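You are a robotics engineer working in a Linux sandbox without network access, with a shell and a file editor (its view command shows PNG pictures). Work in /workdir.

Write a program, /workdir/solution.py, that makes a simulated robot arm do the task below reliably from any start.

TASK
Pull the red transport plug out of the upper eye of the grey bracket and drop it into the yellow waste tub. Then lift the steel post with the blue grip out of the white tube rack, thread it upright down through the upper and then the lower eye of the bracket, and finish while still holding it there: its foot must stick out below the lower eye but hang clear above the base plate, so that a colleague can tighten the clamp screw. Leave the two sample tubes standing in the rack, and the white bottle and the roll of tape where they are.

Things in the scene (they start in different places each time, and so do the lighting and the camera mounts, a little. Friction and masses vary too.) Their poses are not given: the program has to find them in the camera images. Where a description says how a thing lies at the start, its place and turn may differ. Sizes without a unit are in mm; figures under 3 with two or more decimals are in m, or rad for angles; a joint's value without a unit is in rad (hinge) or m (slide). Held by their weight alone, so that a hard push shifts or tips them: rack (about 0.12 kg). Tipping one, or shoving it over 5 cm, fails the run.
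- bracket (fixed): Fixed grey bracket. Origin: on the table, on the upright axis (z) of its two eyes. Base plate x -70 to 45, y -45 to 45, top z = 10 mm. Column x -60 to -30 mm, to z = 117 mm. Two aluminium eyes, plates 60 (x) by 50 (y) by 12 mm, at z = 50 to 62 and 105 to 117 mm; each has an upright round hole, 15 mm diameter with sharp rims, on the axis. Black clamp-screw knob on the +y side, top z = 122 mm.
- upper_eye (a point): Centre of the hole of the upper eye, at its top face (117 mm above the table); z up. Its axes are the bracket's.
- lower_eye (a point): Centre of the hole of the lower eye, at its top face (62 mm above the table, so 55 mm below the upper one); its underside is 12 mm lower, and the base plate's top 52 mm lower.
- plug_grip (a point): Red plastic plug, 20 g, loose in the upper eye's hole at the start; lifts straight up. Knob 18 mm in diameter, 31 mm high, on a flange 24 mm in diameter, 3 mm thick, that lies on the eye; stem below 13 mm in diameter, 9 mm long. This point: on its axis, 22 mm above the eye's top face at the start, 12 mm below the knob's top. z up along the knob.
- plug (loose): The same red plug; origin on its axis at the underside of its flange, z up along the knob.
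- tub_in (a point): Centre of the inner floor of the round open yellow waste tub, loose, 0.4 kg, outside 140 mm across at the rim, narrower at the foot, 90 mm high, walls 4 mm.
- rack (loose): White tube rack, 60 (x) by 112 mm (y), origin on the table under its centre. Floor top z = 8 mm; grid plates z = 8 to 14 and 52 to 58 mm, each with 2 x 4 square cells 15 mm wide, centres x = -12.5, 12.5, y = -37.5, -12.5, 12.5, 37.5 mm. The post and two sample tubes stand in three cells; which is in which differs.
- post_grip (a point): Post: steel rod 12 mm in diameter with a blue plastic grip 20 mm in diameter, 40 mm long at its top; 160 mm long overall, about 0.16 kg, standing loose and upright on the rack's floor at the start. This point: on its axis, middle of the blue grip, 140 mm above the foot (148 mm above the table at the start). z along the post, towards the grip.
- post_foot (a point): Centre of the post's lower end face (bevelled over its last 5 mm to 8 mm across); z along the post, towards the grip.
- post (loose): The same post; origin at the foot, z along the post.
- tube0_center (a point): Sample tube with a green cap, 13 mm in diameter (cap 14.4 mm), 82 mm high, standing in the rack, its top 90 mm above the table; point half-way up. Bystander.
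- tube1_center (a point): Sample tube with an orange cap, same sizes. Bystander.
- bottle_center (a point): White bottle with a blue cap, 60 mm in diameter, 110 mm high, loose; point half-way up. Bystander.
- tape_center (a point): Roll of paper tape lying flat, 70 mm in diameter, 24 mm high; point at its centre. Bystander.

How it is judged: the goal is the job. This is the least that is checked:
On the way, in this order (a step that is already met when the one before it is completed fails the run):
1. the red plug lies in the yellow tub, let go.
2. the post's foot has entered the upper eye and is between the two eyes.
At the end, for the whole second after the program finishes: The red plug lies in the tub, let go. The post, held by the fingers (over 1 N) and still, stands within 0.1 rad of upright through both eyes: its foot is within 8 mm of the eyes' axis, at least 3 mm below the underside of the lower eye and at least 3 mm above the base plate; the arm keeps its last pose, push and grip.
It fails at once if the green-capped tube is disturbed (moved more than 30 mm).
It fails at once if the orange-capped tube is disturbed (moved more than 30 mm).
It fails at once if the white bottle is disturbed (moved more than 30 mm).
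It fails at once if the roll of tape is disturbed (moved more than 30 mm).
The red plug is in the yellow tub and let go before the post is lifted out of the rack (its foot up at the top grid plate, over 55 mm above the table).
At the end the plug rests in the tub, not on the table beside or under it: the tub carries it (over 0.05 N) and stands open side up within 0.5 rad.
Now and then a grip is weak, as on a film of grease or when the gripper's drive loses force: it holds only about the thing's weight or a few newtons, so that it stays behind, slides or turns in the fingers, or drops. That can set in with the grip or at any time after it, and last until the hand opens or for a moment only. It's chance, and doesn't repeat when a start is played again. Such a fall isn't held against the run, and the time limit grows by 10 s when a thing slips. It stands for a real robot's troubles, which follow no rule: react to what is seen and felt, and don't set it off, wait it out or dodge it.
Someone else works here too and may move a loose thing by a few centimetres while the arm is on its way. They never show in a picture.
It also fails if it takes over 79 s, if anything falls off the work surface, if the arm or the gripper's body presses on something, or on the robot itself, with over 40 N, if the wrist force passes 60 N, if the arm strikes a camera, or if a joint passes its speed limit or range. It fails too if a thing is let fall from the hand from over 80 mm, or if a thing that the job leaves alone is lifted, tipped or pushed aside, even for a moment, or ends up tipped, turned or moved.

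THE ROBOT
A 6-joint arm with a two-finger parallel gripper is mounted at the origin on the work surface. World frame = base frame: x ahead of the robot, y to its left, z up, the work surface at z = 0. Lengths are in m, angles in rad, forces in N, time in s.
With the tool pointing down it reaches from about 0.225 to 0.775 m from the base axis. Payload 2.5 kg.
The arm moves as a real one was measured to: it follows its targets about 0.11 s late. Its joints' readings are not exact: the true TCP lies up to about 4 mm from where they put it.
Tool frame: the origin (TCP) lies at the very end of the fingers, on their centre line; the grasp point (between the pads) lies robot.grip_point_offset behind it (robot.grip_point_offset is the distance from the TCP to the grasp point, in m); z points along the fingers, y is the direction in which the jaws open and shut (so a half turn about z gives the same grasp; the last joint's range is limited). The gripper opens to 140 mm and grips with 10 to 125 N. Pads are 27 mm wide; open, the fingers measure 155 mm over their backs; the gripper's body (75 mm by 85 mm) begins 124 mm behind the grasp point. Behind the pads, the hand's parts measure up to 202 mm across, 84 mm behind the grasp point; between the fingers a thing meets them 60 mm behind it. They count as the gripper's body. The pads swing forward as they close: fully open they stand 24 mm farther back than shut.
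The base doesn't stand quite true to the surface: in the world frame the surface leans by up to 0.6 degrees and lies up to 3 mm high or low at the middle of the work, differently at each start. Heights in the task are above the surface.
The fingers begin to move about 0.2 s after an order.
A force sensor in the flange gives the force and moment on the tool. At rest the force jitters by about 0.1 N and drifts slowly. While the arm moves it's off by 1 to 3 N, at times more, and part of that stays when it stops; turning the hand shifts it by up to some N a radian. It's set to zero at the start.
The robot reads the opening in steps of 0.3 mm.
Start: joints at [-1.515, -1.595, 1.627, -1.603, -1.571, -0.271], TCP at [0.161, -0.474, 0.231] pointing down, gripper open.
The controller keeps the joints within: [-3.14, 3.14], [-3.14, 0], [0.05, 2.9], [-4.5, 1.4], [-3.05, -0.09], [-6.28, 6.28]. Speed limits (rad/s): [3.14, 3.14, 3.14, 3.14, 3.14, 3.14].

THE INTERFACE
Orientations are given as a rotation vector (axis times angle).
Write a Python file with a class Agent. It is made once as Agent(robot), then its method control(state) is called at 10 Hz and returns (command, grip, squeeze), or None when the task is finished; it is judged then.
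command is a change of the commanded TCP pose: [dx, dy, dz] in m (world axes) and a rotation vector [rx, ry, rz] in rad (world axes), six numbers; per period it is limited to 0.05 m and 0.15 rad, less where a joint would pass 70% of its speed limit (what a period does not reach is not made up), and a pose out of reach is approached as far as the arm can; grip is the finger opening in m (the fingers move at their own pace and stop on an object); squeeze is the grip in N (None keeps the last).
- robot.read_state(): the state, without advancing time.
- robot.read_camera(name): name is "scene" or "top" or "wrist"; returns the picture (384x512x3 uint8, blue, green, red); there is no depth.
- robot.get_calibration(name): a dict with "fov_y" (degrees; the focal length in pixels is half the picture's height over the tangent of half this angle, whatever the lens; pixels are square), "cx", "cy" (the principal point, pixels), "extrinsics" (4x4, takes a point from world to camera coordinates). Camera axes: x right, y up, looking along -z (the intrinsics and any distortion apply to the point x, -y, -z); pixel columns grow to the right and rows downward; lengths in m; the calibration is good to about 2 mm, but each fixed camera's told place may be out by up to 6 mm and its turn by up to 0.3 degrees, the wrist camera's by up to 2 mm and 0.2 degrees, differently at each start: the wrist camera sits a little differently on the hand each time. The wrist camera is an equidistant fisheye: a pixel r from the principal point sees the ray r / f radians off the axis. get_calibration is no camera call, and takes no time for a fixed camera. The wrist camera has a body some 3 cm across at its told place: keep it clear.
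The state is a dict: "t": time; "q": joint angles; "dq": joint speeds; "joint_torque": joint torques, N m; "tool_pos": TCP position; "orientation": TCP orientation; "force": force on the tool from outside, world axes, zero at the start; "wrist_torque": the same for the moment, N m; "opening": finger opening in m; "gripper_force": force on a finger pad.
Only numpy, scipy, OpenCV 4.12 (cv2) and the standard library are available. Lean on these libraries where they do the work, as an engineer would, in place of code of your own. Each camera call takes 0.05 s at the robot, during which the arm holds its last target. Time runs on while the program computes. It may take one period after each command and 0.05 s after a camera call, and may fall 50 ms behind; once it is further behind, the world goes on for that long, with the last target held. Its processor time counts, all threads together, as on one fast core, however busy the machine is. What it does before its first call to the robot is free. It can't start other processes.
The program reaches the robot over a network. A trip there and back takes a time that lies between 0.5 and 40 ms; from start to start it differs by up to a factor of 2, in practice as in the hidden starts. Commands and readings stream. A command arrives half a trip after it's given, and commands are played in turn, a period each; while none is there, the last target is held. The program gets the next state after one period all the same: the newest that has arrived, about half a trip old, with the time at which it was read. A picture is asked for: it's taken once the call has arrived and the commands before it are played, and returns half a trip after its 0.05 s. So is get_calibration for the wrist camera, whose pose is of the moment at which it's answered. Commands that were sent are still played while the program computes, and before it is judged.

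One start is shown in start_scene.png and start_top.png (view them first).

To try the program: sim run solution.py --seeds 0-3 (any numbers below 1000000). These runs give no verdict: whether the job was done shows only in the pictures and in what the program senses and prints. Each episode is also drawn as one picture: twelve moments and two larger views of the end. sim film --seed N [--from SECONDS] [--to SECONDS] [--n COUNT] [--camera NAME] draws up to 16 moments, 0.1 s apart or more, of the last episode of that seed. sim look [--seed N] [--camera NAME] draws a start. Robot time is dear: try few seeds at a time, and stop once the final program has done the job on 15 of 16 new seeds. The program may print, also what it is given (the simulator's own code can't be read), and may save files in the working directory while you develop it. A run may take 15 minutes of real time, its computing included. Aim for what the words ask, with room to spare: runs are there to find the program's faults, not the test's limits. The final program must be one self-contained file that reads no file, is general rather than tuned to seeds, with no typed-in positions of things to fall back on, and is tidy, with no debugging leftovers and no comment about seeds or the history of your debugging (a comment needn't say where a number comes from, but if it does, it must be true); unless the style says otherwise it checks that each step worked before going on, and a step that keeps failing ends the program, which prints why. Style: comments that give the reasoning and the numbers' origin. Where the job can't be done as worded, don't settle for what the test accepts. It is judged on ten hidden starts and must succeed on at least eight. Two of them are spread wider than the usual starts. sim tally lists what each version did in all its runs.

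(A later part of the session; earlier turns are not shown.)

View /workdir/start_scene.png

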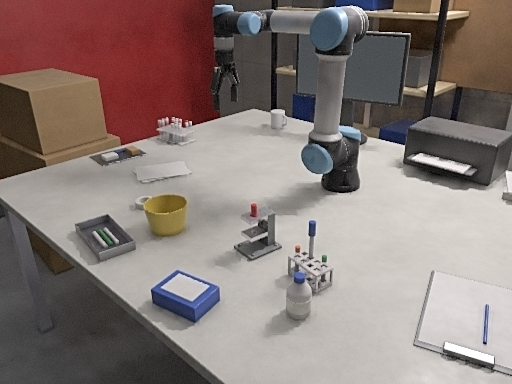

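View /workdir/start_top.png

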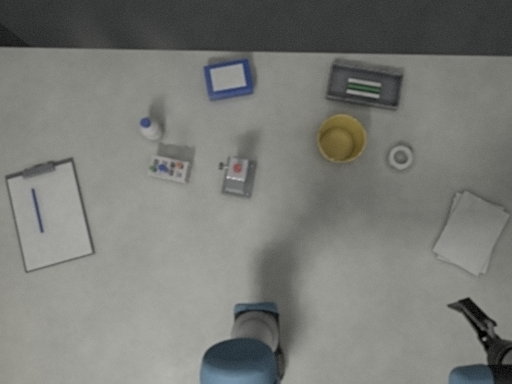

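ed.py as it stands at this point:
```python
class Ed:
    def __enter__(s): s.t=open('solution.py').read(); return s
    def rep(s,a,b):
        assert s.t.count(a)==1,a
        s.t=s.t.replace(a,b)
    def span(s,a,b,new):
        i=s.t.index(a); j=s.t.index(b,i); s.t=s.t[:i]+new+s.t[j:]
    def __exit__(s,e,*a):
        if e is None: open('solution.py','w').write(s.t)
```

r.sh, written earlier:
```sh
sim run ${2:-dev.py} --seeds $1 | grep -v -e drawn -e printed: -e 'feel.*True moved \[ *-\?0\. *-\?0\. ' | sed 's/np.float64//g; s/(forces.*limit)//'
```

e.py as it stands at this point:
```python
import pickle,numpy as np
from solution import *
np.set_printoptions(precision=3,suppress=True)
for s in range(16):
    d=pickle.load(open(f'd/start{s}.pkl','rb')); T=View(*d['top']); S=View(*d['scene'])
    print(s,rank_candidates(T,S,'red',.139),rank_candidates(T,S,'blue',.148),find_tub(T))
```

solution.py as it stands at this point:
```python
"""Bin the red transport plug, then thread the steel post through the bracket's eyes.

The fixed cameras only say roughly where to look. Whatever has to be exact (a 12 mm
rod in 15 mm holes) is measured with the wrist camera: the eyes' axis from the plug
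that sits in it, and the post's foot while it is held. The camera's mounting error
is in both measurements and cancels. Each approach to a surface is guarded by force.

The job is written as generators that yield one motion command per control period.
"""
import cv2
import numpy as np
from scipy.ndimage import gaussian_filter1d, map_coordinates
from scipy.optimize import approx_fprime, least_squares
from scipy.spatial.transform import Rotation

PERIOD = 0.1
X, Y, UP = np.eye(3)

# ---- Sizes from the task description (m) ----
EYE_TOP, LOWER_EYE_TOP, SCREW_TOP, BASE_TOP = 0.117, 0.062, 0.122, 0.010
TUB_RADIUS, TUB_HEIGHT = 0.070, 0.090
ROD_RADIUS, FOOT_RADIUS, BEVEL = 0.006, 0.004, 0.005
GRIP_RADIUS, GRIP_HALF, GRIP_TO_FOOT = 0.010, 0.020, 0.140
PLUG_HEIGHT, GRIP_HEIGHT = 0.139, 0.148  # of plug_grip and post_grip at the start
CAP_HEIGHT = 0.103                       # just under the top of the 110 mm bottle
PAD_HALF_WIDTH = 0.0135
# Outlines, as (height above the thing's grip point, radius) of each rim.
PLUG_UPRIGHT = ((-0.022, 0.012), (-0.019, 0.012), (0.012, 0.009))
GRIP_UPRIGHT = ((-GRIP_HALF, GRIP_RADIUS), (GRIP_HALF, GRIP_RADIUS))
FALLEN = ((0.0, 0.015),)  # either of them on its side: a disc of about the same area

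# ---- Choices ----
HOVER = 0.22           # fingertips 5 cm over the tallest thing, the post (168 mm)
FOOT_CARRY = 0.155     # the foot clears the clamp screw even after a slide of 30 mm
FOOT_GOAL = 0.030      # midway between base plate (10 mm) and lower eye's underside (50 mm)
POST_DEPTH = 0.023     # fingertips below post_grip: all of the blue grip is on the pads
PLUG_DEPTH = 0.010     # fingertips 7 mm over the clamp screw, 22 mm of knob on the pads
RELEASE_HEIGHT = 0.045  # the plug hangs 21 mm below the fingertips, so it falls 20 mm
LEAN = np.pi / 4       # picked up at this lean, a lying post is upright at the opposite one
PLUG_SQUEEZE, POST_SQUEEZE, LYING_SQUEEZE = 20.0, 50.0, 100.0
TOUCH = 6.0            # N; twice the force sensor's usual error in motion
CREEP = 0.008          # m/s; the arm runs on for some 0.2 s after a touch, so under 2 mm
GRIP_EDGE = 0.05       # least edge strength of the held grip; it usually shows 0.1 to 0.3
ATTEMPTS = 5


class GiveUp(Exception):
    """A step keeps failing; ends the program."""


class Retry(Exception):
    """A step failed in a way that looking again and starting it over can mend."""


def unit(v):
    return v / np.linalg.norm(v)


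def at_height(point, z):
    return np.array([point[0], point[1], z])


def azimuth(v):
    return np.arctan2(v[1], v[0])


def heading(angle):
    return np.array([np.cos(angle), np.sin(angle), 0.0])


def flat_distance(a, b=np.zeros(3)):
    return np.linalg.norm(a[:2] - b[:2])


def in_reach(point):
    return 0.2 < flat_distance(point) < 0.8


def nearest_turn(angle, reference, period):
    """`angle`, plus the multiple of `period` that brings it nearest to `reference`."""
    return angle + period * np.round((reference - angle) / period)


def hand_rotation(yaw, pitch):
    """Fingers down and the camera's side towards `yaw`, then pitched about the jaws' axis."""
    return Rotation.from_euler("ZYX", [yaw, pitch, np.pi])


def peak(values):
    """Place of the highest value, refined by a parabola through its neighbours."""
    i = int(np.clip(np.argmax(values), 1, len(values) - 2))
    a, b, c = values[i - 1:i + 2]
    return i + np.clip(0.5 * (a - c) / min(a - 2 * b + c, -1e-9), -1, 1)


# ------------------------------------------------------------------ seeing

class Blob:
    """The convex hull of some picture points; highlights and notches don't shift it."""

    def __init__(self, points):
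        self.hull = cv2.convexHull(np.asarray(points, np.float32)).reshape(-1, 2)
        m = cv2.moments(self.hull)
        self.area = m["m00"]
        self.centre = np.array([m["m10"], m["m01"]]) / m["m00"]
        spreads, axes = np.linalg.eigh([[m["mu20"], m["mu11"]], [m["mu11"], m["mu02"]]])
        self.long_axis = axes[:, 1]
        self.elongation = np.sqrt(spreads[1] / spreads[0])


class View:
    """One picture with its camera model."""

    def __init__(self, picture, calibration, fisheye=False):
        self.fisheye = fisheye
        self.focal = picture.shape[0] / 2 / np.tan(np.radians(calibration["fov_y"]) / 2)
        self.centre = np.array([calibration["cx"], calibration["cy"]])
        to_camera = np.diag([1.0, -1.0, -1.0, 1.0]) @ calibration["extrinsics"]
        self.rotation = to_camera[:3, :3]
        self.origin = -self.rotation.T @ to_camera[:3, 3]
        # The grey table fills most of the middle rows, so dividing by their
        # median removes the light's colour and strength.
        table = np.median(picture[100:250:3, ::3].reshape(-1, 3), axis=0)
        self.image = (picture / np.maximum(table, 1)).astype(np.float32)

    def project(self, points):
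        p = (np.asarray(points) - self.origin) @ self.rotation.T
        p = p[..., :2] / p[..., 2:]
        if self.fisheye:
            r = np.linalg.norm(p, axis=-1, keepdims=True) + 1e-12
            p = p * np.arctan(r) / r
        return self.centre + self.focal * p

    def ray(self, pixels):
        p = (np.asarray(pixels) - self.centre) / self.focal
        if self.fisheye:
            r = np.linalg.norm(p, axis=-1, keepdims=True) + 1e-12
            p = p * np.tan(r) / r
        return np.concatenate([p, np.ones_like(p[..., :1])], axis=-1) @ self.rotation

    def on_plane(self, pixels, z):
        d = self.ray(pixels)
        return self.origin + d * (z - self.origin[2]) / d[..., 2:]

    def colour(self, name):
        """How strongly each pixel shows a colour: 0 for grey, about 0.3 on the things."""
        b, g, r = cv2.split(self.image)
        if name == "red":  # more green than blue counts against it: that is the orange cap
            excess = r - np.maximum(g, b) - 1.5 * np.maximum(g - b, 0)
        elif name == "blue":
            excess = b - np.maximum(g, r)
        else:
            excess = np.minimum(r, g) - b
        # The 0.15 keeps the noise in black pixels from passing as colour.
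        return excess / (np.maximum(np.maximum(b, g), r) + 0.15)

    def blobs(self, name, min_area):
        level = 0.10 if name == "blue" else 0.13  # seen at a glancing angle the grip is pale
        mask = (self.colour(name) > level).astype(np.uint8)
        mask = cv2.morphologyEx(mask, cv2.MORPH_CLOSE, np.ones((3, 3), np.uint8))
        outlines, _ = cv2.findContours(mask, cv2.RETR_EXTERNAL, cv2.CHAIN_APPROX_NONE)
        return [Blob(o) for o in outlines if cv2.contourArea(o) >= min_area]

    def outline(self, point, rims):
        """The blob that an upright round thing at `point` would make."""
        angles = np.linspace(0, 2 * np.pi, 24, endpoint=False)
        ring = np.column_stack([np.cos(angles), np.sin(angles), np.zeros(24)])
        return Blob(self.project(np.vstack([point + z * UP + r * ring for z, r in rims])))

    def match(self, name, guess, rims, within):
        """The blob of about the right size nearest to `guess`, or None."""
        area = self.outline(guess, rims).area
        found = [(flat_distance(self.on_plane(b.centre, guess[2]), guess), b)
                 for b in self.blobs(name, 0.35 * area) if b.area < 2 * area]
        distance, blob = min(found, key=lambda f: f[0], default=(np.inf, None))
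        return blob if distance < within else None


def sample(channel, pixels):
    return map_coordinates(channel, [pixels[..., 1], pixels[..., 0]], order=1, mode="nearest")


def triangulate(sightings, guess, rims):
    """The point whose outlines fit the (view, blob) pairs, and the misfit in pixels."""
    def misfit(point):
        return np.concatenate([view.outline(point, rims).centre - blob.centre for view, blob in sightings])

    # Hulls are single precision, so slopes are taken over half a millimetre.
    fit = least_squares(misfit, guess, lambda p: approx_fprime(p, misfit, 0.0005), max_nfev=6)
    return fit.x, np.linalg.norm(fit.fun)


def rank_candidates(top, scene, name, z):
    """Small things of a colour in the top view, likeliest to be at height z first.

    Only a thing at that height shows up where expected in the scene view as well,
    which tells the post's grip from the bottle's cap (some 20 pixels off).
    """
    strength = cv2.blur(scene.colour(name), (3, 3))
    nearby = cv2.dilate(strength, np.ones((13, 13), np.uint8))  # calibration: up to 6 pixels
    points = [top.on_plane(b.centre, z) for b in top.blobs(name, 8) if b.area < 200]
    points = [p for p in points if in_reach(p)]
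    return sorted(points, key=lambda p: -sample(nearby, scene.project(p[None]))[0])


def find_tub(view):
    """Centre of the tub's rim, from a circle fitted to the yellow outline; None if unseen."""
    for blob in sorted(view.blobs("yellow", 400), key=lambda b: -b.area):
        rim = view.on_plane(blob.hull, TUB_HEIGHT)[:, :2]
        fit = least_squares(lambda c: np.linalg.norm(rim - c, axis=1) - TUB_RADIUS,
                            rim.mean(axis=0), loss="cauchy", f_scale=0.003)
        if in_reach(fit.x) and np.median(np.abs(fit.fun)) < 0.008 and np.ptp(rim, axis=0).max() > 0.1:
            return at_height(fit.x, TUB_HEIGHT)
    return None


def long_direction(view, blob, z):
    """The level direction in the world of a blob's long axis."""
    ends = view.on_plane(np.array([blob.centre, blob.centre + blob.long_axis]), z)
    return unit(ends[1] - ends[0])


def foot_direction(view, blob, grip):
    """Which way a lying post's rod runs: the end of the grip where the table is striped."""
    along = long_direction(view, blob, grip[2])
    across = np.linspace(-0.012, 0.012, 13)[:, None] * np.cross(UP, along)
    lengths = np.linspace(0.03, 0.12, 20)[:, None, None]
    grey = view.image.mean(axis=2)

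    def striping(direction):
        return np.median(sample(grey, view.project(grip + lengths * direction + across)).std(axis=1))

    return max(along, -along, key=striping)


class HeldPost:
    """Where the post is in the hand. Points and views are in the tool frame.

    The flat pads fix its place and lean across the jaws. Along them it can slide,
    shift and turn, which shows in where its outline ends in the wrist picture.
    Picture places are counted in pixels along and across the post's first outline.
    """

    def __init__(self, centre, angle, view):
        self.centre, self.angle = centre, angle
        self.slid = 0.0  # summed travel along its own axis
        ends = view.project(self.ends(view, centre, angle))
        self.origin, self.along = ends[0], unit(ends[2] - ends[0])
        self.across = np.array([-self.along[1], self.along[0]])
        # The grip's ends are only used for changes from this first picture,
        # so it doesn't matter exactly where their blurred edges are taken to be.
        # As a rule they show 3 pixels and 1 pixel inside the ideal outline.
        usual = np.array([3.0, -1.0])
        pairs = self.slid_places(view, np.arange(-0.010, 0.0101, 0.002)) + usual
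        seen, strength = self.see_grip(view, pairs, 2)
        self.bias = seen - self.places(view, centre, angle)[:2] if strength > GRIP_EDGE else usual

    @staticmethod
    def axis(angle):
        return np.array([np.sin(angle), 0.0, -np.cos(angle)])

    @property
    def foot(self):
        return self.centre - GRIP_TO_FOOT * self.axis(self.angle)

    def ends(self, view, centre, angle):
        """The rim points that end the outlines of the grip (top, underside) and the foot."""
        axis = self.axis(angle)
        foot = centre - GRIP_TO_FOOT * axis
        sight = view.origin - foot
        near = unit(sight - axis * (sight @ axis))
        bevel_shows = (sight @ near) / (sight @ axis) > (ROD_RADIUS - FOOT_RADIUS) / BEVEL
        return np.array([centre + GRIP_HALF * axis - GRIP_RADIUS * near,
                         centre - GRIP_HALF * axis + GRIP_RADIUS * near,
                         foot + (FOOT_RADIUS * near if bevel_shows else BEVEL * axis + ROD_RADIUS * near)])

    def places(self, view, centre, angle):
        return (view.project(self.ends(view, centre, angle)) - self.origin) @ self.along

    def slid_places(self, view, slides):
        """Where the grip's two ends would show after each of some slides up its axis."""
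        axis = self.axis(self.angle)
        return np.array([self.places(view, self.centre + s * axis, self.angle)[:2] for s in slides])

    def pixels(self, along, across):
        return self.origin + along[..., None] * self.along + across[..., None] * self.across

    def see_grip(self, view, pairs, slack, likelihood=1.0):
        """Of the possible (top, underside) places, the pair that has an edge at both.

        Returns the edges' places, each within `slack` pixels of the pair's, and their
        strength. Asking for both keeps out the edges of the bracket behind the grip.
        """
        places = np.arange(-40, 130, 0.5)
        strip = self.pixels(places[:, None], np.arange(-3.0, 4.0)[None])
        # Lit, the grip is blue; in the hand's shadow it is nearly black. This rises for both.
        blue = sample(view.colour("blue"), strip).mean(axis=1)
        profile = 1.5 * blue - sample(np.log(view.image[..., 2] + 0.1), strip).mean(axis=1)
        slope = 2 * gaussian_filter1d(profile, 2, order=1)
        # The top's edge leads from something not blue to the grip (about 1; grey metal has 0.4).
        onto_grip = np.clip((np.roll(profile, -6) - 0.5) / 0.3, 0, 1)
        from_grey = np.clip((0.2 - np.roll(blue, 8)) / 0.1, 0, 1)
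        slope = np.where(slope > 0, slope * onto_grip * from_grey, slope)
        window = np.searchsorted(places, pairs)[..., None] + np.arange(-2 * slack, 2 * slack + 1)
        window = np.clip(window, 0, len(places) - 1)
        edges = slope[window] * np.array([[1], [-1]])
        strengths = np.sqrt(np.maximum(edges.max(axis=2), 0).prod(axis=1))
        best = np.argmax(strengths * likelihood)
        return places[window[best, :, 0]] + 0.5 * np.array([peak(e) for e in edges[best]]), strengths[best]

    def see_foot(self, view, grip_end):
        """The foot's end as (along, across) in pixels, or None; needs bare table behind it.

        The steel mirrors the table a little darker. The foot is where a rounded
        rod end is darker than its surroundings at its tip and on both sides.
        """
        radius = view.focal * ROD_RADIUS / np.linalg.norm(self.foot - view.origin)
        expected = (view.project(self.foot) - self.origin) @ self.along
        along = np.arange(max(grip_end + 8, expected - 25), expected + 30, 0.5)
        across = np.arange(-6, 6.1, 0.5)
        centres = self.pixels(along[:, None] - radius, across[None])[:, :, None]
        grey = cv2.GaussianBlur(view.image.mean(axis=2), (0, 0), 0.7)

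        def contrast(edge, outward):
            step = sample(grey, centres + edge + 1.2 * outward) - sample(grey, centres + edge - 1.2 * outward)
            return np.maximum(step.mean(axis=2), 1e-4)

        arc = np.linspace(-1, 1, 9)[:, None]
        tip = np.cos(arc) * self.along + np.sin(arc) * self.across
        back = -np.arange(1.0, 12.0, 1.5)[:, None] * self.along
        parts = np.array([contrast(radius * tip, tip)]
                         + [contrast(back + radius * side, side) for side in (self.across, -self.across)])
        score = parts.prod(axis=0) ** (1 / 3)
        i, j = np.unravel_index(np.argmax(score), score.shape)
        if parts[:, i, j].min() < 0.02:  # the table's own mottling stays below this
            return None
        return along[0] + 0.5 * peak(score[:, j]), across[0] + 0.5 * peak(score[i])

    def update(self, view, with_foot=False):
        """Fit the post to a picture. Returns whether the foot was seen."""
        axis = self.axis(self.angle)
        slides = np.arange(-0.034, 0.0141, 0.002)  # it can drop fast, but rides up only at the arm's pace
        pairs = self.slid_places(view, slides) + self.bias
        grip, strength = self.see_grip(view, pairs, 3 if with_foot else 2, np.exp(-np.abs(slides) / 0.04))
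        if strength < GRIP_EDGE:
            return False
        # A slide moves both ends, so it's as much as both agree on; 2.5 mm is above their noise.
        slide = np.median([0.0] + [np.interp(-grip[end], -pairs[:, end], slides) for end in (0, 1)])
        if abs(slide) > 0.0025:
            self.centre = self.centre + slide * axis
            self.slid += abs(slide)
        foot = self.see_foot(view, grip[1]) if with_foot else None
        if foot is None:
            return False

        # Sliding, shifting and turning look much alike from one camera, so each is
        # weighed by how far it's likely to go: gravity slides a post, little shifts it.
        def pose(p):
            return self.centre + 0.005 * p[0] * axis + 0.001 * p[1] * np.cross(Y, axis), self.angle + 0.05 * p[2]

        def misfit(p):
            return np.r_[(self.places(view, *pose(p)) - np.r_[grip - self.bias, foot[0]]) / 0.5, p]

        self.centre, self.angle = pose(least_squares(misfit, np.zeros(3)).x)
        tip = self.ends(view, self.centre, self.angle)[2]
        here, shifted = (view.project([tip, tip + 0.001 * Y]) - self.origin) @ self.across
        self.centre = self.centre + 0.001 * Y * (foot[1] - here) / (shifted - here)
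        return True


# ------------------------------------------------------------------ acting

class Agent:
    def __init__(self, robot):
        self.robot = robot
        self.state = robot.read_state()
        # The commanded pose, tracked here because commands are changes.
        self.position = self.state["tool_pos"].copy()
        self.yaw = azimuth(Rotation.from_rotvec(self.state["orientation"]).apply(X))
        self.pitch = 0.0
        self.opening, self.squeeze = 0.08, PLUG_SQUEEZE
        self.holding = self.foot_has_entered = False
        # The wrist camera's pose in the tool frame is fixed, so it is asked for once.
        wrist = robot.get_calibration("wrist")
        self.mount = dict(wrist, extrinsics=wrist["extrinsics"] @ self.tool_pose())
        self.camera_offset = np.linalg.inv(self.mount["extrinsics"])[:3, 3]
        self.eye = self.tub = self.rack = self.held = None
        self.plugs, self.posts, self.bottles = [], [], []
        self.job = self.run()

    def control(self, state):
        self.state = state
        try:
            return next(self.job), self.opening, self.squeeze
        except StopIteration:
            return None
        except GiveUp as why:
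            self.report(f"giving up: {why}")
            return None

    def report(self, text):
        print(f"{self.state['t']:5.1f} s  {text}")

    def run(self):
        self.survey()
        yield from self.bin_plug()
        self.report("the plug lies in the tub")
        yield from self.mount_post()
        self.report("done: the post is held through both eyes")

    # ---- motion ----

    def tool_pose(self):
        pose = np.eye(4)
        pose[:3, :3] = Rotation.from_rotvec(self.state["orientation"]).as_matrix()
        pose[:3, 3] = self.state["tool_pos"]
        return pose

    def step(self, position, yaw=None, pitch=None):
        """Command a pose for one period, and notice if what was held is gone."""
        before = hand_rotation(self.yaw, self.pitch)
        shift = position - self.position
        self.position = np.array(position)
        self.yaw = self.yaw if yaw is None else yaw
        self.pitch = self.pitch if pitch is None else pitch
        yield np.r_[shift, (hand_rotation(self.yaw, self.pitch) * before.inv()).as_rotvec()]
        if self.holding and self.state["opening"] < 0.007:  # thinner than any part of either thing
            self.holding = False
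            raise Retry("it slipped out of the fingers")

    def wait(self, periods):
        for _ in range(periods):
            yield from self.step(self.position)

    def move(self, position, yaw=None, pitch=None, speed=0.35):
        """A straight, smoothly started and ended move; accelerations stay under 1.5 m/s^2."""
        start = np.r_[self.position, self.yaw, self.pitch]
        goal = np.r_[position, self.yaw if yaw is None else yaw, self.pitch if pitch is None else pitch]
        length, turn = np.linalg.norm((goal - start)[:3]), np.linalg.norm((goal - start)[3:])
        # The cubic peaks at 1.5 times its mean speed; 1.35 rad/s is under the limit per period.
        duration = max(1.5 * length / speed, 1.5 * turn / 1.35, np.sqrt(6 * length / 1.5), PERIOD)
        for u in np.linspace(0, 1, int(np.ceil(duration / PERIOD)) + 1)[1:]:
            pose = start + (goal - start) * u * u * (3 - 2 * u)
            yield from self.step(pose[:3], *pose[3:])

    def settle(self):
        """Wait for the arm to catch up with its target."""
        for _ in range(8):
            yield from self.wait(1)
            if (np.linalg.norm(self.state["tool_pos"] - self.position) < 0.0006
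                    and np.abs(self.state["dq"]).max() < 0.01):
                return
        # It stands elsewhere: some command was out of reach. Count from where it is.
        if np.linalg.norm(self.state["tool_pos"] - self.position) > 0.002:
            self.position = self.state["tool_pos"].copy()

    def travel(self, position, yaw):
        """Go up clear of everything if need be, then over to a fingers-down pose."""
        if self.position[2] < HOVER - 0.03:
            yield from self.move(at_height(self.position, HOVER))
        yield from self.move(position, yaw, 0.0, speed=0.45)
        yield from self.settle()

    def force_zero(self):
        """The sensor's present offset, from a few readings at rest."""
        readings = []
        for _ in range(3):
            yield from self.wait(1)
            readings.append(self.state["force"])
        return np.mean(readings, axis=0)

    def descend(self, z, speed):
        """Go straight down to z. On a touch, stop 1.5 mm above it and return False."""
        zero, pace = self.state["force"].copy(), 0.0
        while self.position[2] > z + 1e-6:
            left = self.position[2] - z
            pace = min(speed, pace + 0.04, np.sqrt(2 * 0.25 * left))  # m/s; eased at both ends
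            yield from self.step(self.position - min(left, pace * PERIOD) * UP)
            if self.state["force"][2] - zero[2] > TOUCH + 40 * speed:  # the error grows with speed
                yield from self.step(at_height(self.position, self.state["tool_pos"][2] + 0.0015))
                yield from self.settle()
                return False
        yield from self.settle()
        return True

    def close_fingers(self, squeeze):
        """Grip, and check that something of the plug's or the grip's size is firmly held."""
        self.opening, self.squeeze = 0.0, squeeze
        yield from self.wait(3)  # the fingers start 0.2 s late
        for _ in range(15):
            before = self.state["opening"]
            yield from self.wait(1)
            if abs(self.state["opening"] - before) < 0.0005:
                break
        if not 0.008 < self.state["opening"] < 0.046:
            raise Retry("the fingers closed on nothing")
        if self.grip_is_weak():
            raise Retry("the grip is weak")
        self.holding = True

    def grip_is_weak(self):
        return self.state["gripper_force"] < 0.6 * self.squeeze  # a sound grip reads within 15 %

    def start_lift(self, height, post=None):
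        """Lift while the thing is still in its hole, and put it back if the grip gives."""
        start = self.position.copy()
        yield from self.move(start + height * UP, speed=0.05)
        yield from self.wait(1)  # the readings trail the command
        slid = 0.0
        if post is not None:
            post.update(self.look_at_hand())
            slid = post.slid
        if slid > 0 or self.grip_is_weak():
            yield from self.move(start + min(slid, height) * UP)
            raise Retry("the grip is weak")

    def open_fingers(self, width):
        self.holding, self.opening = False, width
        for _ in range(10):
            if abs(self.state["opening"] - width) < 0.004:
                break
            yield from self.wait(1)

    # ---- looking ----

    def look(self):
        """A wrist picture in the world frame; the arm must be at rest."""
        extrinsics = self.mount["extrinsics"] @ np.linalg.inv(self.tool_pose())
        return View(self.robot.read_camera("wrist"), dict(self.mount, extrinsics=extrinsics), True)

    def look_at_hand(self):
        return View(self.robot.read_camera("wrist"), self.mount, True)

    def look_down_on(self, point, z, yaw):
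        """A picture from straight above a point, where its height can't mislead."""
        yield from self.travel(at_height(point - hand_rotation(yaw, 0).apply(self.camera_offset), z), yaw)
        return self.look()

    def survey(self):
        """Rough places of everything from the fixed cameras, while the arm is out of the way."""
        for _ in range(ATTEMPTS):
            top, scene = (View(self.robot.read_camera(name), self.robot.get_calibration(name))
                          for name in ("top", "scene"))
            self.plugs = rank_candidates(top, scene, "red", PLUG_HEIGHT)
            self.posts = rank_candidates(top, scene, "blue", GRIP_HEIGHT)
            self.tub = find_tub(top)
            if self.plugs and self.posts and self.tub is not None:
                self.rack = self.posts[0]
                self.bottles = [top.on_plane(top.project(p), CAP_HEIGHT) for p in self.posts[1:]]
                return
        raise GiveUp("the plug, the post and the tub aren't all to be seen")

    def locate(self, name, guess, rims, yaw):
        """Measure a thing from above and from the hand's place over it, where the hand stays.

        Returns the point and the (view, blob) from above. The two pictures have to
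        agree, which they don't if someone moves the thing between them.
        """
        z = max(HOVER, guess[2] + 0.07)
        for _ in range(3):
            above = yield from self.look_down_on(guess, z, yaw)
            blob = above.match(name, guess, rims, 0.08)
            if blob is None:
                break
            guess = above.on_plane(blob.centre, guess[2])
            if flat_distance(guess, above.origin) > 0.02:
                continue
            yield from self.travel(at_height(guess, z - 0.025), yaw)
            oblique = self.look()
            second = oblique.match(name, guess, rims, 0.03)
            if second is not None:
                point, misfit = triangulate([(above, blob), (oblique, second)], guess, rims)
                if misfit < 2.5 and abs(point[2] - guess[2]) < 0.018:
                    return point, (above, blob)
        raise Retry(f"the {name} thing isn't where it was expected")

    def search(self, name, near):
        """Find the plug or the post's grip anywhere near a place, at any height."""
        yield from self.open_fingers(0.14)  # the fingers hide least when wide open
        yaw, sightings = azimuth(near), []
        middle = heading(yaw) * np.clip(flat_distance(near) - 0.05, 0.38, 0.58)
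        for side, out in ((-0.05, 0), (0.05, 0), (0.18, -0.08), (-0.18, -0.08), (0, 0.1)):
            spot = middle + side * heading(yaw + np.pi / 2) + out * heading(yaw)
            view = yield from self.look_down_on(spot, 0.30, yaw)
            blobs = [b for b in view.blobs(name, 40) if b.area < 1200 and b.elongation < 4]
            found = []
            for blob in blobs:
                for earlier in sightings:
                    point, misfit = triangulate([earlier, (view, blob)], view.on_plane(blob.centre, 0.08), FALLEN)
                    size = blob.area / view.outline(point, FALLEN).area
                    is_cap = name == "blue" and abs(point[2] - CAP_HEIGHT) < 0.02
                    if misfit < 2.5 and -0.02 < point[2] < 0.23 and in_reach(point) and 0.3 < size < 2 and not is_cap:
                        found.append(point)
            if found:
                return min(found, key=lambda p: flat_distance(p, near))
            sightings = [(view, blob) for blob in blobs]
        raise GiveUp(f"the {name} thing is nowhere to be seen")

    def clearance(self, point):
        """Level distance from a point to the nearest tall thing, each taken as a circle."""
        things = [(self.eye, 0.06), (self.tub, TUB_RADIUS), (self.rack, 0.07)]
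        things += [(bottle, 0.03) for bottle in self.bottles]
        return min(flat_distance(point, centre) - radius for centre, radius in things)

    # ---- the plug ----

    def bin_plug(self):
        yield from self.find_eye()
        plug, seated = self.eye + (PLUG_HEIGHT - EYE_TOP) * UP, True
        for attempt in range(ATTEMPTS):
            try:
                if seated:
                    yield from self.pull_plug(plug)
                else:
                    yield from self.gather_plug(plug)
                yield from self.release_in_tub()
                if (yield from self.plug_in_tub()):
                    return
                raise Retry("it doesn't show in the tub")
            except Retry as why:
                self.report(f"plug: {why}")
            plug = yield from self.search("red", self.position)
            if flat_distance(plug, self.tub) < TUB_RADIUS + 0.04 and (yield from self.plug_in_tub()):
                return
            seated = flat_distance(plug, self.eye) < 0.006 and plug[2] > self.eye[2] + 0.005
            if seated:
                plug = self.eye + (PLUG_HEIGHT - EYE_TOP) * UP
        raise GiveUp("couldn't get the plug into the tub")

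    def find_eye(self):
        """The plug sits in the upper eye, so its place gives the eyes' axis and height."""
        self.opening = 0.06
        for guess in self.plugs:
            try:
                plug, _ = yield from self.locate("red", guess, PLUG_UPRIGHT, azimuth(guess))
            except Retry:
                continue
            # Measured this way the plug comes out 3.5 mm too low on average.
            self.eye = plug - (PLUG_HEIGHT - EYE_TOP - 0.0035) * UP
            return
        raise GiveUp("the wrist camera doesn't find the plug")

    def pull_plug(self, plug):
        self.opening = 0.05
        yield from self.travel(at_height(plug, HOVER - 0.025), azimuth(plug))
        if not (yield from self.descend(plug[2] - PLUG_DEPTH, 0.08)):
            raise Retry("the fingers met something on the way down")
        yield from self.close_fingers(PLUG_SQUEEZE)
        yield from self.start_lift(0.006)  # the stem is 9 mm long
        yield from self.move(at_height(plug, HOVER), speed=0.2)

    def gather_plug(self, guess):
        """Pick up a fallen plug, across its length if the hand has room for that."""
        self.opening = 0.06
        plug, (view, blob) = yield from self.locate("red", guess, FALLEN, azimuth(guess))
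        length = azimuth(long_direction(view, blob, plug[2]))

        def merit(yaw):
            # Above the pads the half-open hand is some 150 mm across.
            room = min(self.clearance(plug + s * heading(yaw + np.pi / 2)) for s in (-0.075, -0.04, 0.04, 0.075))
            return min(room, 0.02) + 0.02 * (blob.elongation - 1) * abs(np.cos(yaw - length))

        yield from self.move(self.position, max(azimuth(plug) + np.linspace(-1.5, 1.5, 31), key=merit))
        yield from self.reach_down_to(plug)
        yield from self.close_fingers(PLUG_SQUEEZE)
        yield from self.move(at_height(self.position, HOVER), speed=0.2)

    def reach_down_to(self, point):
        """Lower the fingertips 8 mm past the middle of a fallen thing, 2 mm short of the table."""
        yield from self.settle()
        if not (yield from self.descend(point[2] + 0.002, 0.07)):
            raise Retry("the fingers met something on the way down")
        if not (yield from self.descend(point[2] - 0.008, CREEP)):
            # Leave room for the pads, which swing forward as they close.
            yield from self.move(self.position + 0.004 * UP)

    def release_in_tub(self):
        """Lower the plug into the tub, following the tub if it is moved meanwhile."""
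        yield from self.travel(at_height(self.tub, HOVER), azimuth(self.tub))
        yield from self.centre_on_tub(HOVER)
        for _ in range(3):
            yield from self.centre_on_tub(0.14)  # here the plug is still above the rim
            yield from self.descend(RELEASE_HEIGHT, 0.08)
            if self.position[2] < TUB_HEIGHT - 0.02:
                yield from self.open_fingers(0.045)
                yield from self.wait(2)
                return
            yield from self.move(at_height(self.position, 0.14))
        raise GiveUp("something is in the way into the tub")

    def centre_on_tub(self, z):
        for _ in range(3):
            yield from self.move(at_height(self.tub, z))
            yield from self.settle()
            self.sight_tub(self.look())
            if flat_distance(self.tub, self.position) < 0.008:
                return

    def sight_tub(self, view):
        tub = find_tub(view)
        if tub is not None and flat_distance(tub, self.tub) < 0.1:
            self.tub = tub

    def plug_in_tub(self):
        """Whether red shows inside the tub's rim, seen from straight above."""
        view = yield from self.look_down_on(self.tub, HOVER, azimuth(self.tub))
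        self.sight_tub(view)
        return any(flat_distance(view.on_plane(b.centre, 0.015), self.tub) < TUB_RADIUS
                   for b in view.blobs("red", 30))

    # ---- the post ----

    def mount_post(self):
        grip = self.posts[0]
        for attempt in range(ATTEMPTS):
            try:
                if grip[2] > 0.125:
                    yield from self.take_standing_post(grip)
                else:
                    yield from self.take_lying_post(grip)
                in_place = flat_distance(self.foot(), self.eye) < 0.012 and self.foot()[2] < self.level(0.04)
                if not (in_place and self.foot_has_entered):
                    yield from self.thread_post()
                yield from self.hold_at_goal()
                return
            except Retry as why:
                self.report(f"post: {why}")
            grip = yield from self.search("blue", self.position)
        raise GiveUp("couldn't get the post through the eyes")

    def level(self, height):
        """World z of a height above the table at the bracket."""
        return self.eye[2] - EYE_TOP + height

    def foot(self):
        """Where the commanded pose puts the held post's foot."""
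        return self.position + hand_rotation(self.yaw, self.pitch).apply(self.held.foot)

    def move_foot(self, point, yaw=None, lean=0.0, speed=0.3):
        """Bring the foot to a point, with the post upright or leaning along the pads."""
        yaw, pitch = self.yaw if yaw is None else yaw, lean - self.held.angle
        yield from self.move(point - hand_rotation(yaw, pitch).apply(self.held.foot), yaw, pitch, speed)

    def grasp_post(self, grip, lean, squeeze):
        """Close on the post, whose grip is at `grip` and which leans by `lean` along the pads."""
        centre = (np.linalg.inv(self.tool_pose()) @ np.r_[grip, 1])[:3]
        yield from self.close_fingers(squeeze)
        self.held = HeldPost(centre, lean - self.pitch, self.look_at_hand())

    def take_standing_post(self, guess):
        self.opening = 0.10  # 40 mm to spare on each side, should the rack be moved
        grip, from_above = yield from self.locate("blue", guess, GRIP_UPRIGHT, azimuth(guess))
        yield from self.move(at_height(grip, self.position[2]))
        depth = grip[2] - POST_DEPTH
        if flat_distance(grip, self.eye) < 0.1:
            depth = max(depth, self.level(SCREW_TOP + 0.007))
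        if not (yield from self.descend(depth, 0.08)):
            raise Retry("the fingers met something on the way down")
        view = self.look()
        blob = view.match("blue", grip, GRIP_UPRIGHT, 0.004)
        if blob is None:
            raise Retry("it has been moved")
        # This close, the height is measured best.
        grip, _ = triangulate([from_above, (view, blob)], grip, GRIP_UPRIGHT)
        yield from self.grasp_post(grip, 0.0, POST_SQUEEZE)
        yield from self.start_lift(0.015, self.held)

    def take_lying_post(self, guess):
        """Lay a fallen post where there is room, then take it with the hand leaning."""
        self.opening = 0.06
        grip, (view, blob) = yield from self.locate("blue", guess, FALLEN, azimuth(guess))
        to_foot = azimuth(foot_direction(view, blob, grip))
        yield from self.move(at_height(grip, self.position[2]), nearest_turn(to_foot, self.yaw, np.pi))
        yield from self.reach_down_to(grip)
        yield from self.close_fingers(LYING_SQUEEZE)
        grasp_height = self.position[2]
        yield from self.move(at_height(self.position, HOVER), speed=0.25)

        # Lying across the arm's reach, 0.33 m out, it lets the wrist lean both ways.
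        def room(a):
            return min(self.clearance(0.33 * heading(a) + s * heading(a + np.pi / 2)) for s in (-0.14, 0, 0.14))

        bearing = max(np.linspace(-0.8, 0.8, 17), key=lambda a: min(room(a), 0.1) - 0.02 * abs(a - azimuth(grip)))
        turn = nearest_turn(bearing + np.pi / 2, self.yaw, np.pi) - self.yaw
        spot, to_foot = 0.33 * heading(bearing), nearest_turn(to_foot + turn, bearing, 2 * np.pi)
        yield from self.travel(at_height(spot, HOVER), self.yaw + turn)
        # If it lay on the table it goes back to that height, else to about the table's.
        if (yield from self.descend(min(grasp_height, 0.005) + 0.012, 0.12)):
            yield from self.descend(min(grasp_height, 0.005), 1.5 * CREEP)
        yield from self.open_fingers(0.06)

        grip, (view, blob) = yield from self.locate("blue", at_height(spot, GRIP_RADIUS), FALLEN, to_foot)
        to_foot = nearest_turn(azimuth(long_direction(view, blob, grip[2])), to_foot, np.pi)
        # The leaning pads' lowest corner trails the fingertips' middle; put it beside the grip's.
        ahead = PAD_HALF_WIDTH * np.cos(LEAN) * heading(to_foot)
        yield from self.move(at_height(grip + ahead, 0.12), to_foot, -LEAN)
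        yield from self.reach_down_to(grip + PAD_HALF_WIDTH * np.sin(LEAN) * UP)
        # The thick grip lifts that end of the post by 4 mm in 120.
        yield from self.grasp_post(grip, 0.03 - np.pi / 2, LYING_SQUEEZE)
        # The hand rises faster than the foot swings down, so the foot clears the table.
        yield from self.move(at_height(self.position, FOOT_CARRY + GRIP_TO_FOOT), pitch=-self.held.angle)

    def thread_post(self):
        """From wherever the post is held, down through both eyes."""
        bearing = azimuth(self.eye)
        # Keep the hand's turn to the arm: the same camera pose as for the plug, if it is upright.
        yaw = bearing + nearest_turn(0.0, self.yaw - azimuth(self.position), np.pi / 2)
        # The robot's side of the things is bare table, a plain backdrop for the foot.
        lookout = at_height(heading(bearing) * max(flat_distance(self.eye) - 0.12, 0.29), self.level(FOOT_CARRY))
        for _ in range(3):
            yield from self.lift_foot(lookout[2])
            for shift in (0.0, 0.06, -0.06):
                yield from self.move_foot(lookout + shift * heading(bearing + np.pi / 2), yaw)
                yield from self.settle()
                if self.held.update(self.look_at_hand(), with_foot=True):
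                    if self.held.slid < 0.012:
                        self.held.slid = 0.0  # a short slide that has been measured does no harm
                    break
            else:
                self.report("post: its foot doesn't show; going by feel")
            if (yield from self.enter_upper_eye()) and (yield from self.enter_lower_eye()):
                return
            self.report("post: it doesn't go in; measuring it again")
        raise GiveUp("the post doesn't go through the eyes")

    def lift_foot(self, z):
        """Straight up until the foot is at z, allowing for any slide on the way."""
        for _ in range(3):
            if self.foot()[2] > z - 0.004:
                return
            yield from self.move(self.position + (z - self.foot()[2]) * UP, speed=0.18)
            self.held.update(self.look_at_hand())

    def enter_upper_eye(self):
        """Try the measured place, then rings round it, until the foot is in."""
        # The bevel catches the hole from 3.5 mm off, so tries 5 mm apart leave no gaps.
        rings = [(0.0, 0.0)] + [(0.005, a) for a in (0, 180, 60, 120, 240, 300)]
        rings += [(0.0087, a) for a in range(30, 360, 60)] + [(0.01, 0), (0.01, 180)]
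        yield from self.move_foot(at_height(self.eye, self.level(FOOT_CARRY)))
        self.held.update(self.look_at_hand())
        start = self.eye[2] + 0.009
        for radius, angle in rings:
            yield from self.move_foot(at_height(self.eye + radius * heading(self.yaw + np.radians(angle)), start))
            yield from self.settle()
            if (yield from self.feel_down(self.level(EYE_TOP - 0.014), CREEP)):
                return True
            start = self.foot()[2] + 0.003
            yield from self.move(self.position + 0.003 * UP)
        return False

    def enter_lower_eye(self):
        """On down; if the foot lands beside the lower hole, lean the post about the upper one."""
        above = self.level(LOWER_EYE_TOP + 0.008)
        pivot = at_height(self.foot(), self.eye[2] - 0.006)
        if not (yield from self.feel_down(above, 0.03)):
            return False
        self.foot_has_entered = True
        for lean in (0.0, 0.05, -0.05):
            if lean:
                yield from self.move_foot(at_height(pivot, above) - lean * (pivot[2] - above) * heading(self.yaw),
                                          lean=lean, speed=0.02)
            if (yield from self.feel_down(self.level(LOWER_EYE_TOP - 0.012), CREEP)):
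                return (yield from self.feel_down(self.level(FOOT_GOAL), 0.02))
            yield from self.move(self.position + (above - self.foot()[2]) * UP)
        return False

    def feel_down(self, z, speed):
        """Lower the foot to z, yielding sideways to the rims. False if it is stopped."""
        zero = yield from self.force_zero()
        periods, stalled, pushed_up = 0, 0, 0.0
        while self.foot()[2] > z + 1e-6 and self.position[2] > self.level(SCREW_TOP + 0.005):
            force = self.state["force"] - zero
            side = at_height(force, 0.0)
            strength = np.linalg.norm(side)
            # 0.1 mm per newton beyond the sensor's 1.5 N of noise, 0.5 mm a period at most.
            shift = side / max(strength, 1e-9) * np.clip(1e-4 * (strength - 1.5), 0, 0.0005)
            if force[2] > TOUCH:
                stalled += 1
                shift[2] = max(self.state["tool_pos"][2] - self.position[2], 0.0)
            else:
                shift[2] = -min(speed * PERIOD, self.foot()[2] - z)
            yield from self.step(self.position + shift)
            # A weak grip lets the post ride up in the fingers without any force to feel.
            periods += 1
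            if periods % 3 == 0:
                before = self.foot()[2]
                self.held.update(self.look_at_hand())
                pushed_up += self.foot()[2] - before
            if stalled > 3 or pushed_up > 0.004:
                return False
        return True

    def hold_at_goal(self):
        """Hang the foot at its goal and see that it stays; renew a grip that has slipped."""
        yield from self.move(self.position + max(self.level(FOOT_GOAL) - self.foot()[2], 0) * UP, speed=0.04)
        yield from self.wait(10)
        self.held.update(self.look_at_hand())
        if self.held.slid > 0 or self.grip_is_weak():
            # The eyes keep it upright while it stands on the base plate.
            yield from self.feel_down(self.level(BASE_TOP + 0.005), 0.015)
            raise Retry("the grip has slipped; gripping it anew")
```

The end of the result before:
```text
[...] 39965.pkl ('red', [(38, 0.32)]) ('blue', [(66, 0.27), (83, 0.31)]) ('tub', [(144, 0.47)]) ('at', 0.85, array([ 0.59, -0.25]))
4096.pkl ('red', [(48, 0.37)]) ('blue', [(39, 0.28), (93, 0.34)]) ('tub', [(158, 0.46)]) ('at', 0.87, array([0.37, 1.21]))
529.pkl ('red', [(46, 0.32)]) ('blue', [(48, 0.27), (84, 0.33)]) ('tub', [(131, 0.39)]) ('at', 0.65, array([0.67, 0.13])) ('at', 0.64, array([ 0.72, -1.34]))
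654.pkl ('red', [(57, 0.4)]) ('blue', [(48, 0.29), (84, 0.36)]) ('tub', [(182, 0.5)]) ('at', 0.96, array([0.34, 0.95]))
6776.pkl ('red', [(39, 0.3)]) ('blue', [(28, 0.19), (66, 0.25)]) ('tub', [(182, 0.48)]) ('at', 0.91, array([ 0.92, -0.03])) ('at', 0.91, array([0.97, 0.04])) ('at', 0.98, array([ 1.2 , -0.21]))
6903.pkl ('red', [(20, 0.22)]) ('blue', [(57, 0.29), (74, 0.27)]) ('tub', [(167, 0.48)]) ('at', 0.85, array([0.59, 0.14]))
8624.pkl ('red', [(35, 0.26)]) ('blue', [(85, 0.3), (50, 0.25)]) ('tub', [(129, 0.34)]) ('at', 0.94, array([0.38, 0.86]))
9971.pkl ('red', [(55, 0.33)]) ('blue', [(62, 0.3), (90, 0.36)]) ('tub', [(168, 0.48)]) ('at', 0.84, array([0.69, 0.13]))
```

```bash
cd /workdir; cat > h.py <<'E'
import pickle,glob,numpy as np
from solution import *
np.set_printoptions(precision=1,suppress=True,linewidth=200)
def T(st):
    p=np.eye(4); p[:3,:3]=Rotation.from_rotvec(st['orientation']).as_matrix(); p[:3,3]=st['tool_pos']; return p
def tri(S,g,rims):
    def mis(p):
        (v0,b0),(v,b)=S; m=v.outline(p,rims); up=unit(v.project(p+.01*UP)-v.project(p)); o=m.centre-b.centre
        o=o+up*((m.hull@up).max()-(b.hull@up).max()-o@up)
        return np.r_[v0.outline(p,rims).centre-b0.centre,o]
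    return least_squares(mis,g,lambda p:approx_fprime(p,mis,5e-4),max_nfev=6).x
R=[]
for f in sorted(glob.glob('d/run_*.pkl')):
    try: log,sh,m=pickle.load(open(f,'rb'))
    except Exception: continue
    V=lambda s:View(cv2.imdecode(s[2],1) if s[2].ndim==1 else s[2],dict(m,extrinsics=m['extrinsics']@np.linalg.inv(T(s[0]))),True)
    k=[i for i,s in enumerate(sh) if s[3]=='locate'][0]; g=at_height(sh[k][0]['tool_pos'],.139)
    S=[(v,v.match('red',g,PLUG_UPRIGHT,.03)) for v in map(V,sh[k-1:k+1])]
    r=[triangulate(S,g,PLUG_UPRIGHT)[0][2]-.139,tri(S,g,PLUG_UPRIGHT)[2]-.139]
    k=[i for i,s in enumerate(sh) if s[3]=='take_standing_post'][0]; g=at_height(sh[k][0]['tool_pos'],.148)
    S=[(v,v.match('blue',g,GRIP_UPRIGHT,.03)) for v in map(V,sh[k-2:k+1])]
    for j in(1,2): r+=[triangulate([S[0],S[j]],g,GRIP_UPRIGHT)[0][2]-.148,tri([S[0],S[j]],g,GRIP_UPRIGHT)[2]-.148]
    r.append(S[1][1].area/S[1][0].outline(g,GRIP_UPRIGHT).area/10)
    R.append(np.array(r)*1e3); print(f[6:],R[-1])
R=np.array(R); print(R.mean(0),R.std(0)); print(np.array([[ (R[:,i]-R[:,j]).std() for j in range(6)] for i in range(6)]))
E
python3 h.py
```

```text
10814.pkl [-6.5 -8.8  0.8 -7.  -3.3 -6.9 76.5]
11264.pkl [-3.1 -5.2  0.1 -6.1 -1.9 -5.6 76.5]
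11552.pkl [-7.9 -8.4 -0.8 -6.9 -3.6 -7.  79.1]
13104.pkl [-1.2 -3.4  3.1  1.   1.8  0.5 98.1]
14070.pkl [-2.5 -1.2  0.9 -1.9 -1.3 -3.1 88.2]
14127.pkl [-3.2 -3.7  3.2 -3.6 -0.2 -3.5 79.3]
1420.pkl [-3.7 -5.5 -2.6 -4.  -4.8 -6.  94.7]
14574.pkl [-0.3 -2.1  7.2  0.5  3.7  0.2 78.9]
15940.pkl [-7.6 -8.2 -2.2 -6.5 -4.3 -6.7 81.1]
16195.pkl [-1.  -1.5  5.5 -3.4  1.4 -4.2 70.2]
17395.pkl [-4.5 -5.9 -2.6 -6.5 -3.9 -6.7 82.1]
1769.pkl [-4.9 -7.9  4.1 -1.9  2.9 -1.9 77. ]
18145.pkl [-3.2 -3.3  2.9 -5.8 -0.2 -4.8 74.4]
22795.pkl [-4.  -4.   0.1 -5.3 -1.7 -4.5 84.1]
22963.pkl [-4.8 -6.1  2.3 -5.2 -2.2 -5.5 73.6]
23151.pkl [-1.8 -3.7  7.  -2.6  2.5 -1.3 81.2]
25062.pkl [-1.5 -2.9  5.9 -1.7  3.6 -0.9 78.2]
25176.pkl [-2.6 -4.5  0.3 -2.8 -0.8 -2.3 90.1]
2708.pkl [-0.9 -2.1  1.7 -0.6  1.2 -0.4 95. ]
3582.pkl [-3.2 -2.3  0.4 -0.6 -1.4 -2.1 96.5]
39965.pkl [-2.1 -3.6  0.6 -4.5 -3.  -6.3 84.6]
4096.pkl [-2.  -1.4 -0.3 -3.9 -0.6 -2.7 87. ]
529.pkl [-3.5 -5.4  7.5 -4.7  3.  -4.8 64.4]
654.pkl [-3.  -2.8  0.9 -1.1 -0.5 -1.8 95.6]
6776.pkl [-2.5 -2.5  1.  -2.1 -1.5 -2.4 89.2]
6903.pkl [-0.7 -2.5 -1.4 -7.4 -4.5 -7.3 76.4]
8624.pkl [-4.6 -3.5 -3.  -6.8 -3.9 -5.4 86. ]
9971.pkl [ 1.1  0.9  3.6 -1.8  0.8 -2.5 82.7]
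[-3.1 -4.   1.7 -3.7 -0.8 -3.8 82.9] [2.1 2.3 3.  2.4 2.6 2.3 8.3]
[[0.  1.1 2.7 2.  2.3 2. ]
 [1.1 0.  3.3 2.3 2.8 2.3]
 [2.7 3.3 0.  2.7 1.2 2.5]
 [2.  2.3 2.7 0.  1.9 0.9]
 [2.3 2.8 1.2 1.9 0.  1.6]
 [2.  2.3 2.5 0.9 1.6 0. ]]
```

```bash
cd /workdir; python3 - <<'E'
from ed import Ed
with Ed() as e:
    e.span("def triangulate(","def find_tub",'''def triangulate(first, second, guess, rims):
    """The point whose outlines fit two (view, blob) pairs, and the misfit in pixels.

    The second view is oblique. There an upright thing's side can be too pale to
    count, so its height is taken from where its outline ends at the top.
    """
    upright = rims is not FALLEN
    view, blob = second
    upward = unit(view.project(guess + 0.01 * UP) - view.project(guess))

    def misfit(point):
        model = view.outline(point, rims)
        offset = model.centre - blob.centre
        if upright:
            offset += upward * ((model.hull @ upward).max() - (blob.hull @ upward).max() - offset @ upward)
        return np.r_[first[0].outline(point, rims).centre - first[1].centre, offset]

    # Hulls are single precision, so slopes are taken over half a millimetre.
    fit = least_squares(misfit, guess, lambda p: approx_fprime(p, misfit, 0.0005), max_nfev=6)
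    # Against their stated heights, plug and post both come out 4 mm low on average this way.
    return fit.x + (0.004 * UP if upright else 0.0), np.linalg.norm(fit.fun)


def rank_candidates(top, scene, name, z):
    """Small things of a colour in the fixed views, likeliest to be at height z first.

    Only a thing at that height shows up where expected in both views, which tells
    the post's grip from the bottle's cap (some 20 pixels off).
    """
    window = np.ones((13, 13), np.uint8)  # the two calibrations disagree by up to 6 pixels
    nearby = [(view, cv2.dilate(cv2.blur(view.colour(name), (3, 3)), window)) for view in (top, scene)]
    points = []
    for view in (top, scene):  # the top view places things better, so it has the first say
        for blob in view.blobs(name, 5):
            point = view.on_plane(blob.centre, z)
            if blob.area < 250 and in_reach(point) and all(flat_distance(point, p) > 0.04 for p in points):
                points.append(point)
    return sorted(points, key=lambda p: -min(sample(strength, view.project(p[None]))[0] for view, strength in nearby))


''')
    e.rep("triangulate([(above, blob), (oblique, second)], guess","triangulate((above, blob), (oblique, second), guess")
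    e.rep("triangulate([earlier, (view, blob)], view","triangulate(earlier, (view, blob), view")
    e.span('        blob = view.match("blue", grip, GRIP_UPRIGHT, 0.004)',"        yield from self.grasp_post(grip, 0.0",'''        blob = view.match("blue", grip, GRIP_UPRIGHT, 0.012)
        if blob is None:
            raise Retry("it has been moved")
        # This close, the height is measured best. A move along the pads would show as a change in it.
        earlier, (grip, misfit) = grip, triangulate(from_above, (view, blob), grip, GRIP_UPRIGHT)
        if misfit > 4 or abs(grip[2] - earlier[2]) > 0.007:
            raise Retry("it has been moved")
''')
    e.rep('''            # Measured this way the plug comes out 3.5 mm too low on average.
            self.eye = plug - (PLUG_HEIGHT - EYE_TOP - 0.0035) * UP
''','''            self.eye = plug - (PLUG_HEIGHT - EYE_TOP) * UP
''')
    e.rep('''                self.bottles = [top.on_plane(top.project(p), CAP_HEIGHT) for p in self.posts[1:]]
''','''                # Any other small blue thing may be the bottle's cap, and is kept clear of.
                caps = [top.on_plane(b.centre, CAP_HEIGHT) for b in top.blobs("blue", 20) if b.area < 250]
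                self.bottles = [cap for cap in caps if flat_distance(cap, self.rack) > 0.04]
''')
    e.rep('''            self.posts = rank_candidates(top, scene, "blue", GRIP_HEIGHT)''','''            posts = rank_candidates(top, scene, "blue", GRIP_HEIGHT)''')
    e.rep("if self.plugs and self.posts and","if self.plugs and posts and")
    e.rep("self.rack = self.posts[0]","self.rack = posts[0]")
    e.rep("grip = self.posts[0]","grip = self.rack")
    e.rep("self.plugs, self.posts, self.bottles = [], [], []","self.plugs, self.bottles = [], []")
    e.rep("self.eye = self.tub = self.rack = self.held = None","self.eye = self.tub = self.held = None\n        self.rack = None  # the post's grip as it stands in the rack")
E
cat > e.py <<'E'
import pickle,numpy as np
from solution import *
np.set_printoptions(precision=3,suppress=True)
for s in range(16):
    d=pickle.load(open(f'd/start{s}.pkl','rb')); T=View(*d['top']); S=View(*d['scene'])
    print(s,*[(len(r),r[0]) for r in (rank_candidates(T,S,'red',.139),rank_candidates(T,S,'blue',.148))])
E
python3 e.py
echo '{"drop":{"a":["thread_post/move_foot",5]}}' > opt.json; sh r.sh 28-29
echo '{"drop":{"a":["enter_lower_eye",6],"b":["pull_plug",14]}}' > opt.json; sh r.sh 30-31
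echo '{"miss":[0.004,0.003,0]}' > opt.json; sh r.sh 32
```

```text
0 (2, array([0.573, 0.338, 0.139])) (4, array([ 0.547, -0.258,  0.148]))
1 (1, array([0.506, 0.215, 0.139])) (4, array([ 0.587, -0.194,  0.148]))
2 (1, array([0.52 , 0.076, 0.139])) (3, array([0.645, 0.227, 0.148]))
3 (1, array([ 0.618, -0.194,  0.139])) (3, array([0.546, 0.005, 0.148]))
4 (2, array([ 0.619, -0.225,  0.139])) (4, array([ 0.566, -0.068,  0.148]))
5 (2, array([ 0.537, -0.243,  0.139])) (4, array([ 0.606, -0.006,  0.148]))
6 (1, array([ 0.501, -0.149,  0.139])) (3, array([0.556, 0.364, 0.148]))
7 (1, array([ 0.45 , -0.149,  0.139])) (4, array([0.46 , 0.133, 0.148]))
8 (1, array([ 0.525, -0.14 ,  0.139])) (4, array([0.484, 0.227, 0.148]))
9 (1, array([0.477, 0.358, 0.139])) (3, array([ 0.431, -0.282,  0.148]))
10 (2, array([0.442, 0.147, 0.139])) (3, array([ 0.47 , -0.3  ,  0.148]))
11 (2, array([0.462, 0.098, 0.139])) (5, array([ 0.476, -0.37 ,  0.148]))
12 (1, array([0.42 , 0.239, 0.139])) (4, array([ 0.455, -0.011,  0.148]))
13 (1, array([ 0.542, -0.079,  0.139])) (4, array([ 0.629, -0.248,  0.148]))
14 (1, array([0.652, 0.055, 0.139])) (3, array([ 0.559, -0.286,  0.148]))
15 (3, array([ 0.484, -0.094,  0.139])) (4, array([ 0.618, -0.104,  0.148]))
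seed 28: ran (65.87 s)
  peaks : {'wrist_N': 44.22, 'joint_speed': 0.46}
    id 1346
     13.6 s  the plug lies in the tub
    INJECT drop 20.625
     21.4 s  post: it slipped out of the fingers
     30.0 s  post: the fingers met something on the way down
     39.8 s  post: the blue thing isn't where it was expected
     48.5 s  post: the fingers met something on the way down
     60.4 s  post: the fingers met something on the way down
     64.5 s  giving up: couldn't get the post through the eyes
    eye [574.4 258.1 120.6] foot [432.3 102.2 181. ]
seed 29: ran (28.43 s)
  peaks : {'wrist_N': 2.6, 'joint_speed': 0.65}
    id 11144
     12.2 s  the plug lies in the tub
    INJECT drop 19.275
     20.1 s  post: it slipped out of the fingers
     27.1 s  giving up: the blue thing is nowhere to be seen
    eye [ 446.3 -108.3  122.4] foot [385.4 -85.7 184.1]
2 run
seed 30: ran (52.95 s)
  peaks : {'wrist_N': 3.12, 'joint_speed': 0.46}
    id 17237
     13.3 s  the plug lies in the tub
       held True [ -0.    0.1 -23.9] -> [ -0.1   0.4 -23.9] ang -0.003 foot [  0.3   0.4 116.1] bias [ 4.4 -0.1]
    INJECT drop 27.7417
     28.7 s  post: it slipped out of the fingers
       held True [ -0.    0.3 -19.6] -> [ -2.2   0.3 -17.5] ang -0.014 foot [ -0.3   0.3 122.5] bias [5.  3.8]
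     51.6 s  done: the post is held through both eyes
    eye [408.2 112.8 116.4] foot [408.2 112.8  29.4]
seed 31: ran (50.59 s)
  peaks : {'wrist_N': 3.7, 'joint_speed': 0.32}; upsets: ['tub was moved 18 mm at 4.4 s']
    id 29427
     12.9 s  the plug lies in the tub
       held True [  0.   -0.  -22.9] -> [  0.    1.5 -22.9] ang -0.004 foot [  0.6   1.5 117.1] bias [ 4.7 -0. ]
    INJECT drop 25.9833
     26.9 s  post: it slipped out of the fingers
       held True [  0.1   0.  -21.1] -> [ -1.9   1.5 -17.9] ang -0.012 foot [ -0.2   1.5 122.1] bias [5.3 3.4]
     49.2 s  done: the post is held through both eyes
    eye [610.8 -88.8 118.6] foot [610.8 -88.8  31.6]
2 run
seed 32: ran (39.94 s)
  peaks : {'wrist_N': 9.57, 'joint_speed': 0.41}
    id 27329
     13.2 s  the plug lies in the tub
       held True [  0.    0.1 -23.1] -> [ -0.1   0.  -22.8] ang 0.000 foot [ -0.1   0.  117.2] bias [ 4.4 -0.1]
       feel 25.3 False moved [-0.  -0.  -6.6] maxF [ 1.6  0.6 10.1]
       feel 27.4 False moved [ 0.   0.  -2.7] maxF [ 1.2  0.7 10.8]
     38.6 s  done: the post is held through both eyes
    eye [543.3 203.  116.8] foot [538.6 201.2  29.8]
1 run
```

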